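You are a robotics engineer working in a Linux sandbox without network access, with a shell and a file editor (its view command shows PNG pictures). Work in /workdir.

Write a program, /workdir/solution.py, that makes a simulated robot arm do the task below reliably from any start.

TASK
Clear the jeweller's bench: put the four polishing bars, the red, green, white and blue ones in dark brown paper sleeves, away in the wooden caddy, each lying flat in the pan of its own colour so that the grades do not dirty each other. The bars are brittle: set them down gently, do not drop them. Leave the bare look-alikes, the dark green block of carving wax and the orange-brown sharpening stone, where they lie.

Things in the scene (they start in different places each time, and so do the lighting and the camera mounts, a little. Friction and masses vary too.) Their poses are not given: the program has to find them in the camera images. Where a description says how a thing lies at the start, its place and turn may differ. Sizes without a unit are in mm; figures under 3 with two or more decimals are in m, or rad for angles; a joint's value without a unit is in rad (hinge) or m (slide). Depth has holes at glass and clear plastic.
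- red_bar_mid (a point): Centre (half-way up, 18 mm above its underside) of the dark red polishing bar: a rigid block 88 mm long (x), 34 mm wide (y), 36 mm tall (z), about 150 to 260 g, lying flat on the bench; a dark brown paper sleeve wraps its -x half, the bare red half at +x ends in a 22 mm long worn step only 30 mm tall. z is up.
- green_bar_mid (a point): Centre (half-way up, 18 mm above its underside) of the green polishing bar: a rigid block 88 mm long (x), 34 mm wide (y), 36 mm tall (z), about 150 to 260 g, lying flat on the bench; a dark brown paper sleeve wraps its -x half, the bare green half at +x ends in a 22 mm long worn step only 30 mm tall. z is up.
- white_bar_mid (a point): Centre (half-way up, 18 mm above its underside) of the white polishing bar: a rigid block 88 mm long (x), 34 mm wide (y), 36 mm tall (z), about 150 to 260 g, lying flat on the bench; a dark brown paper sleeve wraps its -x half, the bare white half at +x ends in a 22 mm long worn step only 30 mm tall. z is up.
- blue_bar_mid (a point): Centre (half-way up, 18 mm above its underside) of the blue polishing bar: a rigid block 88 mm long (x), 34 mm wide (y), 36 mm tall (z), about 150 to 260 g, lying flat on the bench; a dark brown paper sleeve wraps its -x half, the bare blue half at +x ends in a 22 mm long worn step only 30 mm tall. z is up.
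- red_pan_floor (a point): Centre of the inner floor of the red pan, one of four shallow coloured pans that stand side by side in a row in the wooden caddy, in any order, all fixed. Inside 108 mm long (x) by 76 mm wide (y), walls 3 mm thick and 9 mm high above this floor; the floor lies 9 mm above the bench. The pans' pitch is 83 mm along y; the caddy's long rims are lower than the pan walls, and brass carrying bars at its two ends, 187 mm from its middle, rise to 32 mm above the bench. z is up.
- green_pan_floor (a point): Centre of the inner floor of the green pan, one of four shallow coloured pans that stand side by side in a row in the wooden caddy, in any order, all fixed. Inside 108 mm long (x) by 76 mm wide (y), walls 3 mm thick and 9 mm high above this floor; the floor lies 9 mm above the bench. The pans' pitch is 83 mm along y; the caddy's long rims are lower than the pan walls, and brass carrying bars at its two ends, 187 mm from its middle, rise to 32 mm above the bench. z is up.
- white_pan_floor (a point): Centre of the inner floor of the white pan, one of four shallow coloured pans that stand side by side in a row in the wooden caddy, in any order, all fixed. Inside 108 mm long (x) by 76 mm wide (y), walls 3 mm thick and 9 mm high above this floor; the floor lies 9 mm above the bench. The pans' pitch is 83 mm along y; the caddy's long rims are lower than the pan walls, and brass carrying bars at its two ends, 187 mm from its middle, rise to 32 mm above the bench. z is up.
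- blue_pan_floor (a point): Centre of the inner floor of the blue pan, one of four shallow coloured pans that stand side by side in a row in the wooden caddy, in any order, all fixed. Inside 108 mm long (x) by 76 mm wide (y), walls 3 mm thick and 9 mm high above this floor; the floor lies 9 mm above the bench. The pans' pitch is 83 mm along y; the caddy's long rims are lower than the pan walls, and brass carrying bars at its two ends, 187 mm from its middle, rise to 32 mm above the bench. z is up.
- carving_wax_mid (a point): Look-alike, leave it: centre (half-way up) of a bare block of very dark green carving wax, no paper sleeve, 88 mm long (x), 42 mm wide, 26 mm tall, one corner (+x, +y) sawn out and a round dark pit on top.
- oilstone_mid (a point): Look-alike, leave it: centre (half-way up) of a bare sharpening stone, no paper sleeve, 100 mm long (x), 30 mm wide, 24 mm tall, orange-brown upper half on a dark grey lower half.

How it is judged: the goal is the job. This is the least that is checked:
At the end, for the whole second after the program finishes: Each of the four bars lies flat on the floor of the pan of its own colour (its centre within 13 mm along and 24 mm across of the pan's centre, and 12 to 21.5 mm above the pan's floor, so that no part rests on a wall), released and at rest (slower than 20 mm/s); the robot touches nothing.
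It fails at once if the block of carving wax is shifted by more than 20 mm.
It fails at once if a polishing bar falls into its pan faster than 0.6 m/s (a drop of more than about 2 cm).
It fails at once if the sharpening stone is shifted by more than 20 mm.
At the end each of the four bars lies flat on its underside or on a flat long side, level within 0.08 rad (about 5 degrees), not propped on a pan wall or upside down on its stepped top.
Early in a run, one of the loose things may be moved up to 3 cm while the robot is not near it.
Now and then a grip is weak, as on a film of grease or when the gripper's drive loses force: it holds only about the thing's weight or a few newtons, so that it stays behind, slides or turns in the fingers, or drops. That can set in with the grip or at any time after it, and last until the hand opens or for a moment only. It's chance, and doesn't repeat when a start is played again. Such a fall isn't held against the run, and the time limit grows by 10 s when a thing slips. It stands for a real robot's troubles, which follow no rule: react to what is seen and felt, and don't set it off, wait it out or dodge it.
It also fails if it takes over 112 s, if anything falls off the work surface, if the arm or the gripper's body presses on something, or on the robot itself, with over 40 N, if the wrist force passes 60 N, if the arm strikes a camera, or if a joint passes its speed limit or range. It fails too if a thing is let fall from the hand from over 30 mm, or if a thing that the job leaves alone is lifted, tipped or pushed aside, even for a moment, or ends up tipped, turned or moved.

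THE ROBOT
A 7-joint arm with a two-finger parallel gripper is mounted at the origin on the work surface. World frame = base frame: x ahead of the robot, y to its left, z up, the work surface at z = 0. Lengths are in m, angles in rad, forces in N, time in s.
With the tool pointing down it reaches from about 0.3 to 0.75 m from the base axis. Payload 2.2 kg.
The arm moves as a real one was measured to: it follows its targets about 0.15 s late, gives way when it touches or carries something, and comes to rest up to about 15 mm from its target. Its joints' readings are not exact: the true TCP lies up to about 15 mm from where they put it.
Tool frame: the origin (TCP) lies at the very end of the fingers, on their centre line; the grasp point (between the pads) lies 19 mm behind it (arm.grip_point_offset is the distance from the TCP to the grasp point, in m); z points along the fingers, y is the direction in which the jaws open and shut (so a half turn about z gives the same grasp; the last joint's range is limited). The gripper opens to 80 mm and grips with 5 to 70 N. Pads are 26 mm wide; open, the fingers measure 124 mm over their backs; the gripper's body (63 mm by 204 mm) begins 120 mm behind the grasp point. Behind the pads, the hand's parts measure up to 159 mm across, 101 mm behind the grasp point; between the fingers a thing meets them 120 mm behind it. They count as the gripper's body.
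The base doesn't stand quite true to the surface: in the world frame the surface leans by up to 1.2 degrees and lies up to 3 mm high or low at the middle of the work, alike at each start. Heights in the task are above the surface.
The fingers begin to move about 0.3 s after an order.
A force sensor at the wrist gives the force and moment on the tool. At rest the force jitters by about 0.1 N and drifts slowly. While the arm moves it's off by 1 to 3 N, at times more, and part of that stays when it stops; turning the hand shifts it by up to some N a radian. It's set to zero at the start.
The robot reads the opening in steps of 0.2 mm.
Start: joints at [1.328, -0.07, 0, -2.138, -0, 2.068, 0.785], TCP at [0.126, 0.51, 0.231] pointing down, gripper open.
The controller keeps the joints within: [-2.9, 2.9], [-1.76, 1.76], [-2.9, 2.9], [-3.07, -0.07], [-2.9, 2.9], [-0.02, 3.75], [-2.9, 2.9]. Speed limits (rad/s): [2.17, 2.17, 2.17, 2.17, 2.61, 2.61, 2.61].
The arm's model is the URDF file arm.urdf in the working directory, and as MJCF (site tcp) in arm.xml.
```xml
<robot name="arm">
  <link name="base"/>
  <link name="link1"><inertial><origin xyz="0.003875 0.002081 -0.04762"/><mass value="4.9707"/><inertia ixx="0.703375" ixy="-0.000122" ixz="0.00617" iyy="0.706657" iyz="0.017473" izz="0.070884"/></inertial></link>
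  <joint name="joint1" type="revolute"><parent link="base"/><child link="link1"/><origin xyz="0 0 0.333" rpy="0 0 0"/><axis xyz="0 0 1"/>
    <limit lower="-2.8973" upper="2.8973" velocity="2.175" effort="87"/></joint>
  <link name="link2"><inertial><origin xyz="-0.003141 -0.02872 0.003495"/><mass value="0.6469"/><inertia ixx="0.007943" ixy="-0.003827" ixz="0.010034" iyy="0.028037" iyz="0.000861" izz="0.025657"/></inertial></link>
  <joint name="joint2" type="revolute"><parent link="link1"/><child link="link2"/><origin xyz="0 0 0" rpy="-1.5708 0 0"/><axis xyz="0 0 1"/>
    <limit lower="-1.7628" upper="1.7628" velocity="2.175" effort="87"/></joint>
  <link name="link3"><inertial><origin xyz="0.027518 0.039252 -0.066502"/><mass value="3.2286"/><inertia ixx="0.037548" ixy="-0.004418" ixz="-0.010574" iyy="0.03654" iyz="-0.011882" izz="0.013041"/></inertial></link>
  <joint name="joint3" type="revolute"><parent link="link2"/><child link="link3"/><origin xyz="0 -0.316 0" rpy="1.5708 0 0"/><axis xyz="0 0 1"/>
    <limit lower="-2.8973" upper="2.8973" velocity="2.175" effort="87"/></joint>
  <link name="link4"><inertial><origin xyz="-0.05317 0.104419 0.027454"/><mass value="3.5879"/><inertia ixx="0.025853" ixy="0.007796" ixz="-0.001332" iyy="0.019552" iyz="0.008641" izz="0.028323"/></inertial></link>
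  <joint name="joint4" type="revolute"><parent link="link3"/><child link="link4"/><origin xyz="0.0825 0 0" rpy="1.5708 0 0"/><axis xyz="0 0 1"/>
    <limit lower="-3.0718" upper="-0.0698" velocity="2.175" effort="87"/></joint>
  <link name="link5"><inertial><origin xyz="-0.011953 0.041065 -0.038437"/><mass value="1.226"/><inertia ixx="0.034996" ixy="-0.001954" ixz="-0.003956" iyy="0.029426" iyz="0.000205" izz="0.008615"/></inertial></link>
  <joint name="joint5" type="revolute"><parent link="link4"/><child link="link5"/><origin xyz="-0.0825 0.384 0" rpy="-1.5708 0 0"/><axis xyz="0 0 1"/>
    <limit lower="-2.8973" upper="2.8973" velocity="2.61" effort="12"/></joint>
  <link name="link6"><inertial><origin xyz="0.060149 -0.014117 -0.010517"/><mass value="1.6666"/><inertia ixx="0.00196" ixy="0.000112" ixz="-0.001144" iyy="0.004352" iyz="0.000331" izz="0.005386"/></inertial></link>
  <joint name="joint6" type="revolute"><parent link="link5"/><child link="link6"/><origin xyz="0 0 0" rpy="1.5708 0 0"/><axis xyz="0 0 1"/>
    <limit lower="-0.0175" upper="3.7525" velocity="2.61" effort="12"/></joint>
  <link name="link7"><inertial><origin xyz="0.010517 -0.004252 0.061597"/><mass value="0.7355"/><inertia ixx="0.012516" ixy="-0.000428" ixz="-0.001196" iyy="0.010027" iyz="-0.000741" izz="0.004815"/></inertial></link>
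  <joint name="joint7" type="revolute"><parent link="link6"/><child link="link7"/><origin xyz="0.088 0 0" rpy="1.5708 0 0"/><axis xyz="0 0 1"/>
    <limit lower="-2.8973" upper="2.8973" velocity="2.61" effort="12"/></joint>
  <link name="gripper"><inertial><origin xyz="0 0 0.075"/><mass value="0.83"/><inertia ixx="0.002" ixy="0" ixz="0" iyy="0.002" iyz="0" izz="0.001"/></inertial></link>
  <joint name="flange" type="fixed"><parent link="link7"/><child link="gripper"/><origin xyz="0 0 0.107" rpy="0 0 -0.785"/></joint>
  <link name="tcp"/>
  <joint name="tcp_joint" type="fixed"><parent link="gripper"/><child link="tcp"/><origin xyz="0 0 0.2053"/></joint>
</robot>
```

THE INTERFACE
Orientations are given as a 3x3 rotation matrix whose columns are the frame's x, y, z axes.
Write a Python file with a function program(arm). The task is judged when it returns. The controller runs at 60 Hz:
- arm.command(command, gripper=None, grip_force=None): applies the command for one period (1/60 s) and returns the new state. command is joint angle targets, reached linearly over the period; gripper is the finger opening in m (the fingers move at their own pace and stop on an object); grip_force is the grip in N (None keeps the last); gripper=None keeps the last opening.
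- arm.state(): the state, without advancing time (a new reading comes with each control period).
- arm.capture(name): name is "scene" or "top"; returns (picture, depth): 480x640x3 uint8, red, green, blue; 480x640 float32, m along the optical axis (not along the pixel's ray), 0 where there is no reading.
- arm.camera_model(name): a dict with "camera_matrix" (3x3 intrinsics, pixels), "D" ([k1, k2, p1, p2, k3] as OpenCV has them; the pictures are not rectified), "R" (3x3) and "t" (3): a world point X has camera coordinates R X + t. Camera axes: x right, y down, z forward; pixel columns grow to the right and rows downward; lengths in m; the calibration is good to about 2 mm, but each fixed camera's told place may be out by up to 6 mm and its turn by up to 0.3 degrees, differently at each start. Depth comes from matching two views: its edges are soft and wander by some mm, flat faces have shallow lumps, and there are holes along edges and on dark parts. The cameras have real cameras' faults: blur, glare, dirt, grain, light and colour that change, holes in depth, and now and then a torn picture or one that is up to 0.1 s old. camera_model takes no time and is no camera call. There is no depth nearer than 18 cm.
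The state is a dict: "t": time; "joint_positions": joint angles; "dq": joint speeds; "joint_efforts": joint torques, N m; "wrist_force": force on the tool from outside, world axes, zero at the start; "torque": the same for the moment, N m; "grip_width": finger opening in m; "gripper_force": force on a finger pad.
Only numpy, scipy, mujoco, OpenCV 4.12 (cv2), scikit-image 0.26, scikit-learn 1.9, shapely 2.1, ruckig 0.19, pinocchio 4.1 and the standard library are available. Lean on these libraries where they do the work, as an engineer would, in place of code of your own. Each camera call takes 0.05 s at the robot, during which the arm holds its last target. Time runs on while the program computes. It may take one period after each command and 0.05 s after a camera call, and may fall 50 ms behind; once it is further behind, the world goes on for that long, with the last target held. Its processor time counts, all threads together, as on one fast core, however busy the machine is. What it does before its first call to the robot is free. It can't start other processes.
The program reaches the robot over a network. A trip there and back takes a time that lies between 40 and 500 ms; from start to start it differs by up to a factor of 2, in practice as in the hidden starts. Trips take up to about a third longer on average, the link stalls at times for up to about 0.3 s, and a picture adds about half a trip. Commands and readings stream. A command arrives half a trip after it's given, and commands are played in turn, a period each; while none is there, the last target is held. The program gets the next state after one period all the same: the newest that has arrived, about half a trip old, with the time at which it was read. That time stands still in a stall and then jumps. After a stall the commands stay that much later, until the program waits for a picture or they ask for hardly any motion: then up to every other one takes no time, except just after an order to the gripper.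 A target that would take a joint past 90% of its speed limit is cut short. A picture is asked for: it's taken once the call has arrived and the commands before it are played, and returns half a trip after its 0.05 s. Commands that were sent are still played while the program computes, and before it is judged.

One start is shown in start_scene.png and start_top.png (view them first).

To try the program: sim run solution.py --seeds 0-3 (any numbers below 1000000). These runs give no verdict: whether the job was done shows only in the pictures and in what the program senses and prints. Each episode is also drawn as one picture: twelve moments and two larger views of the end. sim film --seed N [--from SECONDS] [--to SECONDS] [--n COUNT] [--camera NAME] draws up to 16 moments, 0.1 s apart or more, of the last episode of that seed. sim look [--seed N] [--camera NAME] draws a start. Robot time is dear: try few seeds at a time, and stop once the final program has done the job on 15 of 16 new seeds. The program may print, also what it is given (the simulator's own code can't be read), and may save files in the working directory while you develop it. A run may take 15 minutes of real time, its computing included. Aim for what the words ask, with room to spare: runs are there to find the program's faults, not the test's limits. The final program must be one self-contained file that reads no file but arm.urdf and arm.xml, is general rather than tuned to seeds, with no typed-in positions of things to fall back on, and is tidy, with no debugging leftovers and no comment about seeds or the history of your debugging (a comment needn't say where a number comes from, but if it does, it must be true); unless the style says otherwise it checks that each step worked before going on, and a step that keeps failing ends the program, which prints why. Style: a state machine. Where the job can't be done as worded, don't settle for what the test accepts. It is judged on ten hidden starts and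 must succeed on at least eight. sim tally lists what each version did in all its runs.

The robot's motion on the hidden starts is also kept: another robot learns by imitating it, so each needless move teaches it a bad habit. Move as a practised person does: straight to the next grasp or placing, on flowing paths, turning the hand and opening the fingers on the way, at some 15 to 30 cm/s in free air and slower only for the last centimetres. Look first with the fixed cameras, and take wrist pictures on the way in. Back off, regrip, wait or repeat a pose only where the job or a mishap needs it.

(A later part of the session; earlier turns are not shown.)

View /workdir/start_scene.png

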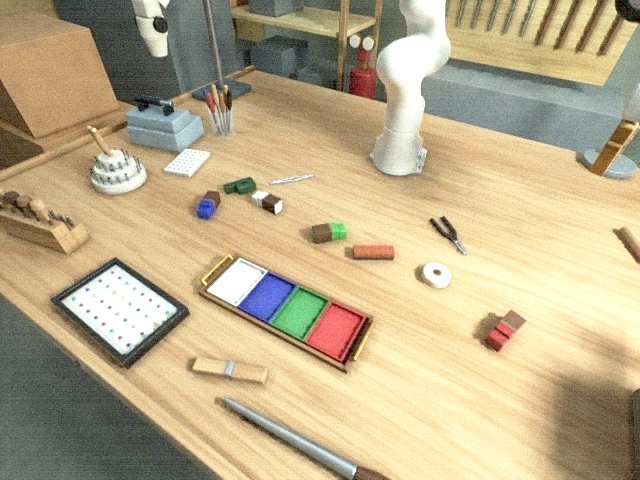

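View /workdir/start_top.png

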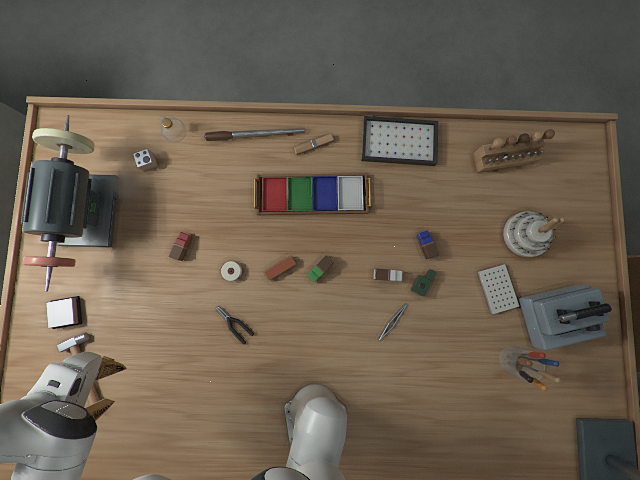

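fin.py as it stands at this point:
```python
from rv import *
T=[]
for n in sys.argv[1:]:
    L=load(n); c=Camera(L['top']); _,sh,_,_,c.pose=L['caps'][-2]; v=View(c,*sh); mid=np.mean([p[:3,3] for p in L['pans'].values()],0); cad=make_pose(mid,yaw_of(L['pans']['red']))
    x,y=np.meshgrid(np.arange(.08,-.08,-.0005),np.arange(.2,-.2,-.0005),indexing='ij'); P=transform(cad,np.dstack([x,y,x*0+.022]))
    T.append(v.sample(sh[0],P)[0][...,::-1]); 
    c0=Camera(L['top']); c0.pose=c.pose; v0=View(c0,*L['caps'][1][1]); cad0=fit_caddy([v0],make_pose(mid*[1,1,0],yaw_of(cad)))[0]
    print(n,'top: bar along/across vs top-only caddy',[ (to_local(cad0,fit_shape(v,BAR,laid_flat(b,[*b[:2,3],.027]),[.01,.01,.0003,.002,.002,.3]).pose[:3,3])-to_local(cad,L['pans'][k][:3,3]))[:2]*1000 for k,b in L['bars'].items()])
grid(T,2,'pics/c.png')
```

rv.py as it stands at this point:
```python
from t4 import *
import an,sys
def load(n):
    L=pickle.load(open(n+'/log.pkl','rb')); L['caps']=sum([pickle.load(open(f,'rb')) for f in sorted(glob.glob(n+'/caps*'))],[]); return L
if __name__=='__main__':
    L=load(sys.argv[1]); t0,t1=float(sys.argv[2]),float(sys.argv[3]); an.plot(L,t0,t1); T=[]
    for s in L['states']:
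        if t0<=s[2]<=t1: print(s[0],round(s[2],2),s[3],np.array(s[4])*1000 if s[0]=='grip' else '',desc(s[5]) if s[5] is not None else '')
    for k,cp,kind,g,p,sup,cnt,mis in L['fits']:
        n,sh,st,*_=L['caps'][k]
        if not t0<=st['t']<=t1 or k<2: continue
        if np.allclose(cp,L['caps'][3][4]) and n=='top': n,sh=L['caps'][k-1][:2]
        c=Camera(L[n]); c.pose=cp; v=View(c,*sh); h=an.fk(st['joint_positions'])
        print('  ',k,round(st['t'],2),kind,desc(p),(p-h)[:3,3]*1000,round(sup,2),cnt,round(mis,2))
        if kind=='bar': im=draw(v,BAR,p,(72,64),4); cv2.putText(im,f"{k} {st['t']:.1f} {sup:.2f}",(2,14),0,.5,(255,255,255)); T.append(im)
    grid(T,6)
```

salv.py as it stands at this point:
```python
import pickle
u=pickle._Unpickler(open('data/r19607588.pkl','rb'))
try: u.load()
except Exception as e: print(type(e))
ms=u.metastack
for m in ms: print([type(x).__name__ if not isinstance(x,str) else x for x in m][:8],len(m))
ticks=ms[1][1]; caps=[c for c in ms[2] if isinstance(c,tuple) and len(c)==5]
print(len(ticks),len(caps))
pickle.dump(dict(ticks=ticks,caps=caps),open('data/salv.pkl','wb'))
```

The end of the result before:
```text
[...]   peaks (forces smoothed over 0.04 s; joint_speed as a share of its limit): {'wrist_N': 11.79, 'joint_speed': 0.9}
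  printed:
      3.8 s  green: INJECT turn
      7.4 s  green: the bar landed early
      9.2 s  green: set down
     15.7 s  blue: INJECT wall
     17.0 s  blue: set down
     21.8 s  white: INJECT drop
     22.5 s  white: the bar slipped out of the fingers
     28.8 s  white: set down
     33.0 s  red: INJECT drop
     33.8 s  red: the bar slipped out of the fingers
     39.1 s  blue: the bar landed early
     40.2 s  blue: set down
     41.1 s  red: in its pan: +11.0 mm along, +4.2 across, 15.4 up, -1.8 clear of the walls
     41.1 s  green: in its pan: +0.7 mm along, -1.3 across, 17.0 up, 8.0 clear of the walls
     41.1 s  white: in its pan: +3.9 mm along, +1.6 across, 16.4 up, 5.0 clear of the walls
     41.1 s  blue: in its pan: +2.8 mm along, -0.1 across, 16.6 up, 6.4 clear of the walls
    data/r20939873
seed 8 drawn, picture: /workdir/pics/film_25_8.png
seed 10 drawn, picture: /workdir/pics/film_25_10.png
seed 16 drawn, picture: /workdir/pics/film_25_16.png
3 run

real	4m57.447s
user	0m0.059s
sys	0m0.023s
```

```bash
cd /workdir; python fin.py data/r209*; python rv.py data/r20944507 23 30 ; cp pics/a.png pics/d.png; python rv.py data/r20944507 5 20 | grep -v "^  "; cat > t9.py <<'E'
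from rv import *
T=[]
for n in sys.argv[1:]:
    L=load(n); c=Camera(L['scene']); c.pose=L['caps'][-1][4]; mid=np.mean([p[:3,3] for p in L['pans'].values()],0); u,v,_=c.project(mid); u,v=int(u),int(v)
    ks=[next(k for k in L['caps'] if k[3]>s[1] and k[0]=='scene') for s in L['states'] if s[0]=='search'][-3:]+[L['caps'][-1]]
    ks=[ks[0]]*(4-len(ks))+ks
    for k in ks: im=cv2.resize(k[1][0][v-90:v+60,u-95:u+95,::-1],None,fx=2.5,fy=2.5,interpolation=cv2.INTER_CUBIC); cv2.putText(im,f"{k[2]['t']:.1f}",(2,18),0,.7,(255,255,255),2); T.append(im)
grid(T,4,'pics/e.png')
E
python t9.py data/r209*
```

View /workdir/pics/c.png

View /workdir/pics/e.png

View /workdir/pics/b.png

```text
data/r20939873 top: bar along/across vs top-only caddy [array([9.8, 8.3]), array([7.6, 2.7]), array([5. , 0.4]), array([6.3, 2.2])]
data/r20944507 top: bar along/across vs top-only caddy [array([7.3, 1.8]), array([2.8, 5. ]), array([0.9, 6.7]), array([3.6, 2.6])]
data/r20997615 top: bar along/across vs top-only caddy [array([1.7, 2.3]), array([2.8, 8.2]), array([0.9, 3.3]), array([4. , 2.6])]
search 24.18 blue  [1.3 0.  6.1 0.  0.  0.2]
step_aside 25.43 blue  
search 27.66 blue  
choose 27.95 blue  
approach 27.95 blue  
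align 29.46 blue  
grip 29.59 blue [62. 12.] 
   12 25.43 bar [570.3  38.   26.1   2.9   0.6   0.2] [-10.   86.5 -45.3] 0.97 134 0.14
   12 25.43 bar [ 398.8 -209.6   18.   -70.    -0.     0. ] [-181.6 -161.1  -53.4] 0.0 0 1.0
   12 25.43 bar [ 397.8 -207.4   16.7  -64.4    0.     0. ] [-182.5 -158.9  -54.8] 0.88 60 0.19
   12 25.43 bar [ 587.4 -128.5   27.     3.5    1.7   -0.3] [  7.1 -80.  -44.4] 0.95 106 0.16
   14 27.95 bar [570.   38.3  25.9   2.7   0.4  -0. ] [  26.9 -170.5 -104.5] 0.96 134 0.12
   14 27.95 bar [ 586.4 -128.6   26.2    3.6    0.4   -0.3] [  43.3 -337.4 -104.2] 0.95 134 0.15
   14 27.95 bar [539.5 -40.9  32.2   0.5   4.2  -0. ] [  -3.7 -249.6  -98.3] 0.89 130 0.19
   14 27.95 bar [540.  -41.9  31.5  -0.9   7.7  82.3] [  -3.1 -250.7  -99. ] 0.94 125 0.18
   14 27.95 bar [539.3 -40.6  30.8   1.4   8.    0.1] [  -3.9 -249.3  -99.7] 0.87 125 0.19
   14 27.95 bar [538.9 -39.7  31.1   4.4   8.1 -81.9] [  -4.3 -248.4  -99.4] 0.98 131 0.13
   14 27.95 bar [ 397.5 -207.9   16.   -66.9    0.     0. ] [-145.6 -416.6 -114.5] 0.91 117 0.15
   15 29.59 31 [536.5 -39.1  73.3   4.7   0.2   0.2] [-2.5  0.4  2.6] 0.94 167 0.21
   15 29.59 bar [539.4 -39.4  31.    4.6   8.1 -81.9] [  0.5   0.2 -39.7] 0.98 108 0.14
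   15 29.59 bar [539.7 -39.3  31.    4.2   8.4 -81.5] [  0.7   0.3 -39.7] 0.97 114 0.14
aim 6.75 red  [0. 0. 6. 0. 0. 0.]
lower 6.88 red  [0. 0. 6. 0. 0. 0.]
seat 6.94 red  [0. 0. 6. 0. 0. 0.]
lower 8.76 red  [-11.    0.9   7.1   0.1   0.4   0. ]
release 9.89 red  [-11.    0.9   7.1   0.1   0.4   0. ]
choose 10.35 red  
approach 10.35 green  
align 12.65 green  
grip 12.78 green [62. 14.] 
carry 13.72 green  [-14.7   0.8   6.6   0.    0.    0.1]
aim 15.57 green  [-14.7   0.8   6.6   0.    0.    0.1]
lower 15.69 green  [-14.7   0.8   6.6   0.    0.    0.1]
seat 16.24 green  [-14.7   0.8   6.6   0.    0.    0.1]
lower 17.56 green  [-2.   0.   8.6 -0.1  0.1  0. ]
release 18.54 green  [-2.   0.   8.6 -0.1  0.1  0. ]
choose 19.0 green  
approach 19.0 blue
```

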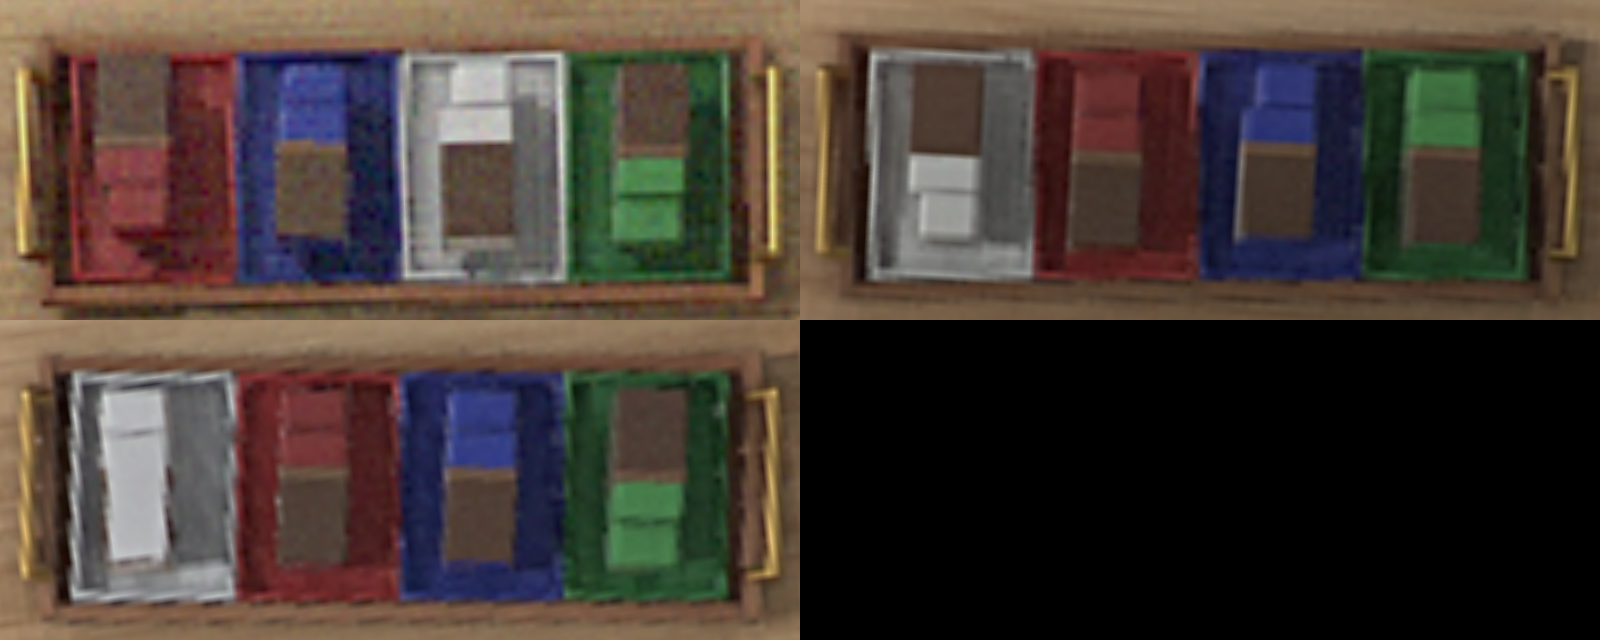

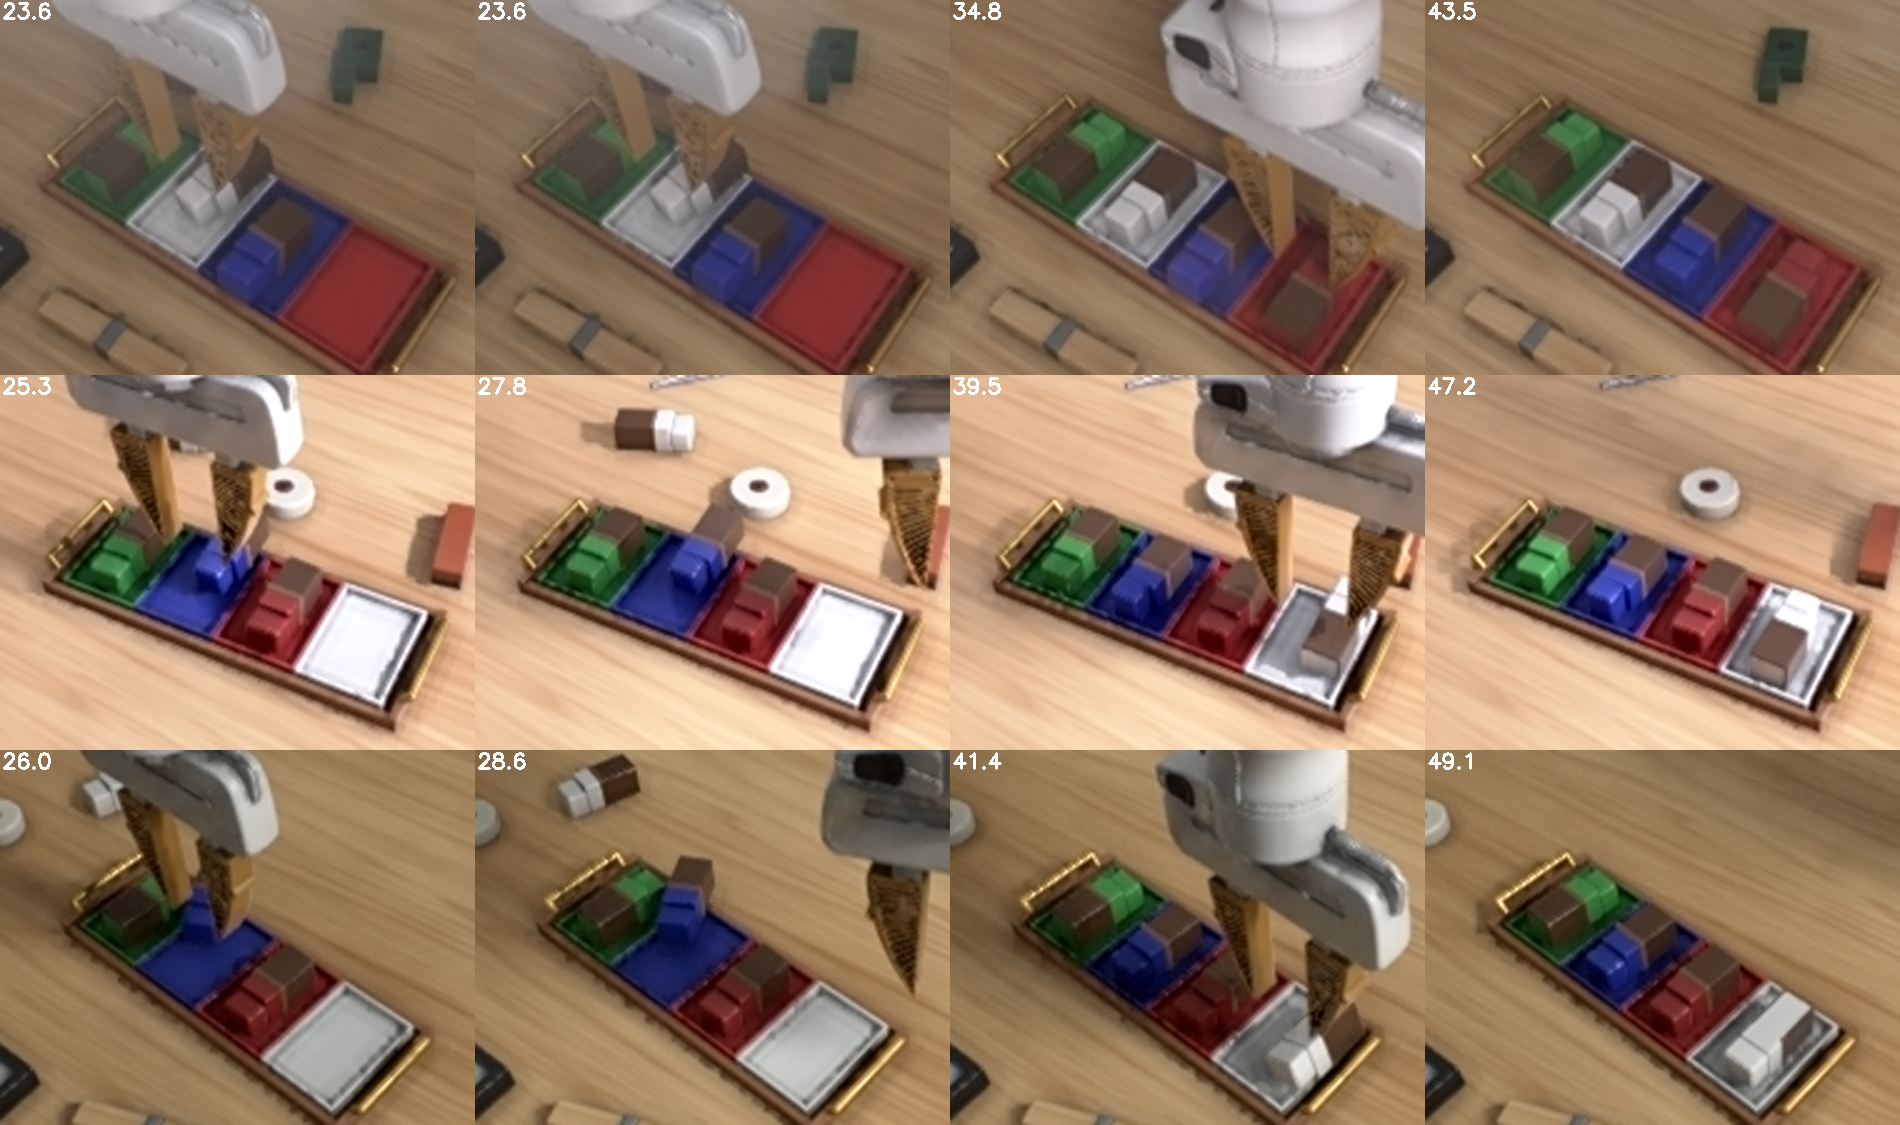

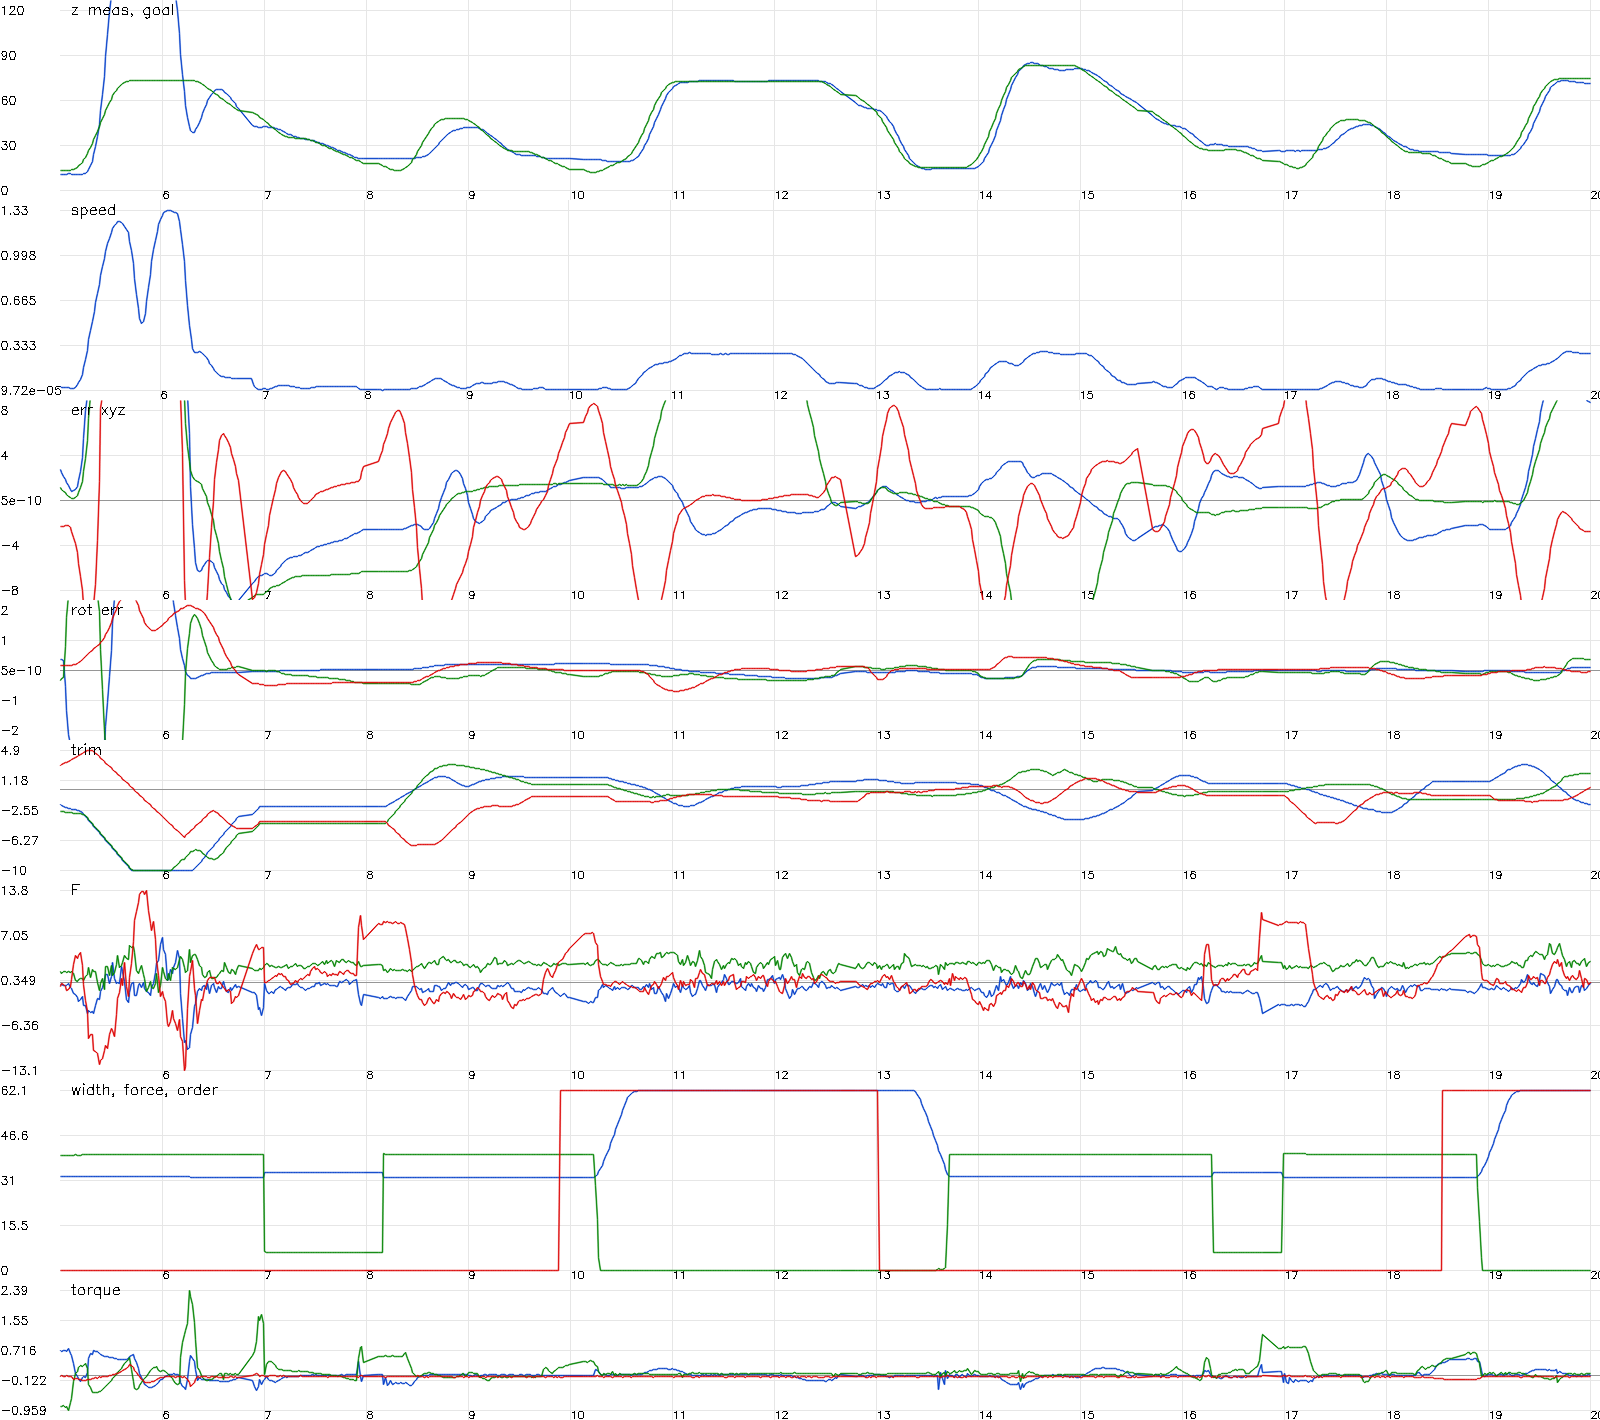

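```bash
cd /workdir; cat > slips.py <<'E'
import pickle,glob,numpy as np,sys
for f in ['data/salv.pkl']+sorted(glob.glob('data/r*/log.pkl')):
    T=pickle.load(open(f,'rb'))['ticks']; t=np.array([k[2]['t'] for k in T]); F=np.array([k[2]['gripper_force'] for k in T]); W=np.array([k[2]['grip_width'] for k in T]); o=np.array([k[1] for k in T])
    st=np.flatnonzero((F[1:]>30)&(F[:-1]<=30)); en=np.flatnonzero((F[1:]<=30)&(F[:-1]>30))
    print(f,len(st),[(round(t[e],1),'after',round(t[e]-t[st[st<e][-1]],2),round(F[e+8],1),round(W[e+8]*1000,1)) for e in en if o[e-12:e].max()==0])
E
python slips.py | sed 's/np.float64//g'
```

```text
data/salv.pkl 15 [((25.8), 'after', (0.17), (10.6), (33.3))]
data/r20121814/log.pkl 4 []
data/r20136597/log.pkl 5 [((10.5), 'after', (0.2), (22.3), (32.5))]
data/r20155005/log.pkl 4 []
data/r20172488/log.pkl 5 [((3.7), 'after', (0.15), (8.3), (33.3))]
data/r20585492/log.pkl 4 []
data/r20591196/log.pkl 4 []
data/r20622268/log.pkl 5 [((3.6), 'after', (0.15), (5.5), (33.7))]
data/r20636209/log.pkl 5 [((3.6), 'after', (0.15), (10.6), (33.2))]
data/r20939873/log.pkl 7 [((7.5), 'after', (2.66), (6.0), (33.7)), ((38.6), 'after', (1.53), (40.0), (31.3)), ((39.1), 'after', (0.5), (6.0), (33.5))]
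data/r20944507/log.pkl 8 [((7.0), 'after', (2.06), (6.0), (33.7)), ((16.3), 'after', (2.59), (6.0), (33.7))]
data/r20997615/log.pkl 8 [((4.8), 'after', (0.18), (18.3), (33.0)), ((17.3), 'after', (2.85), (6.0), (33.5)), ((19.3), 'after', (1.35), (6.0), (33.5))]
```

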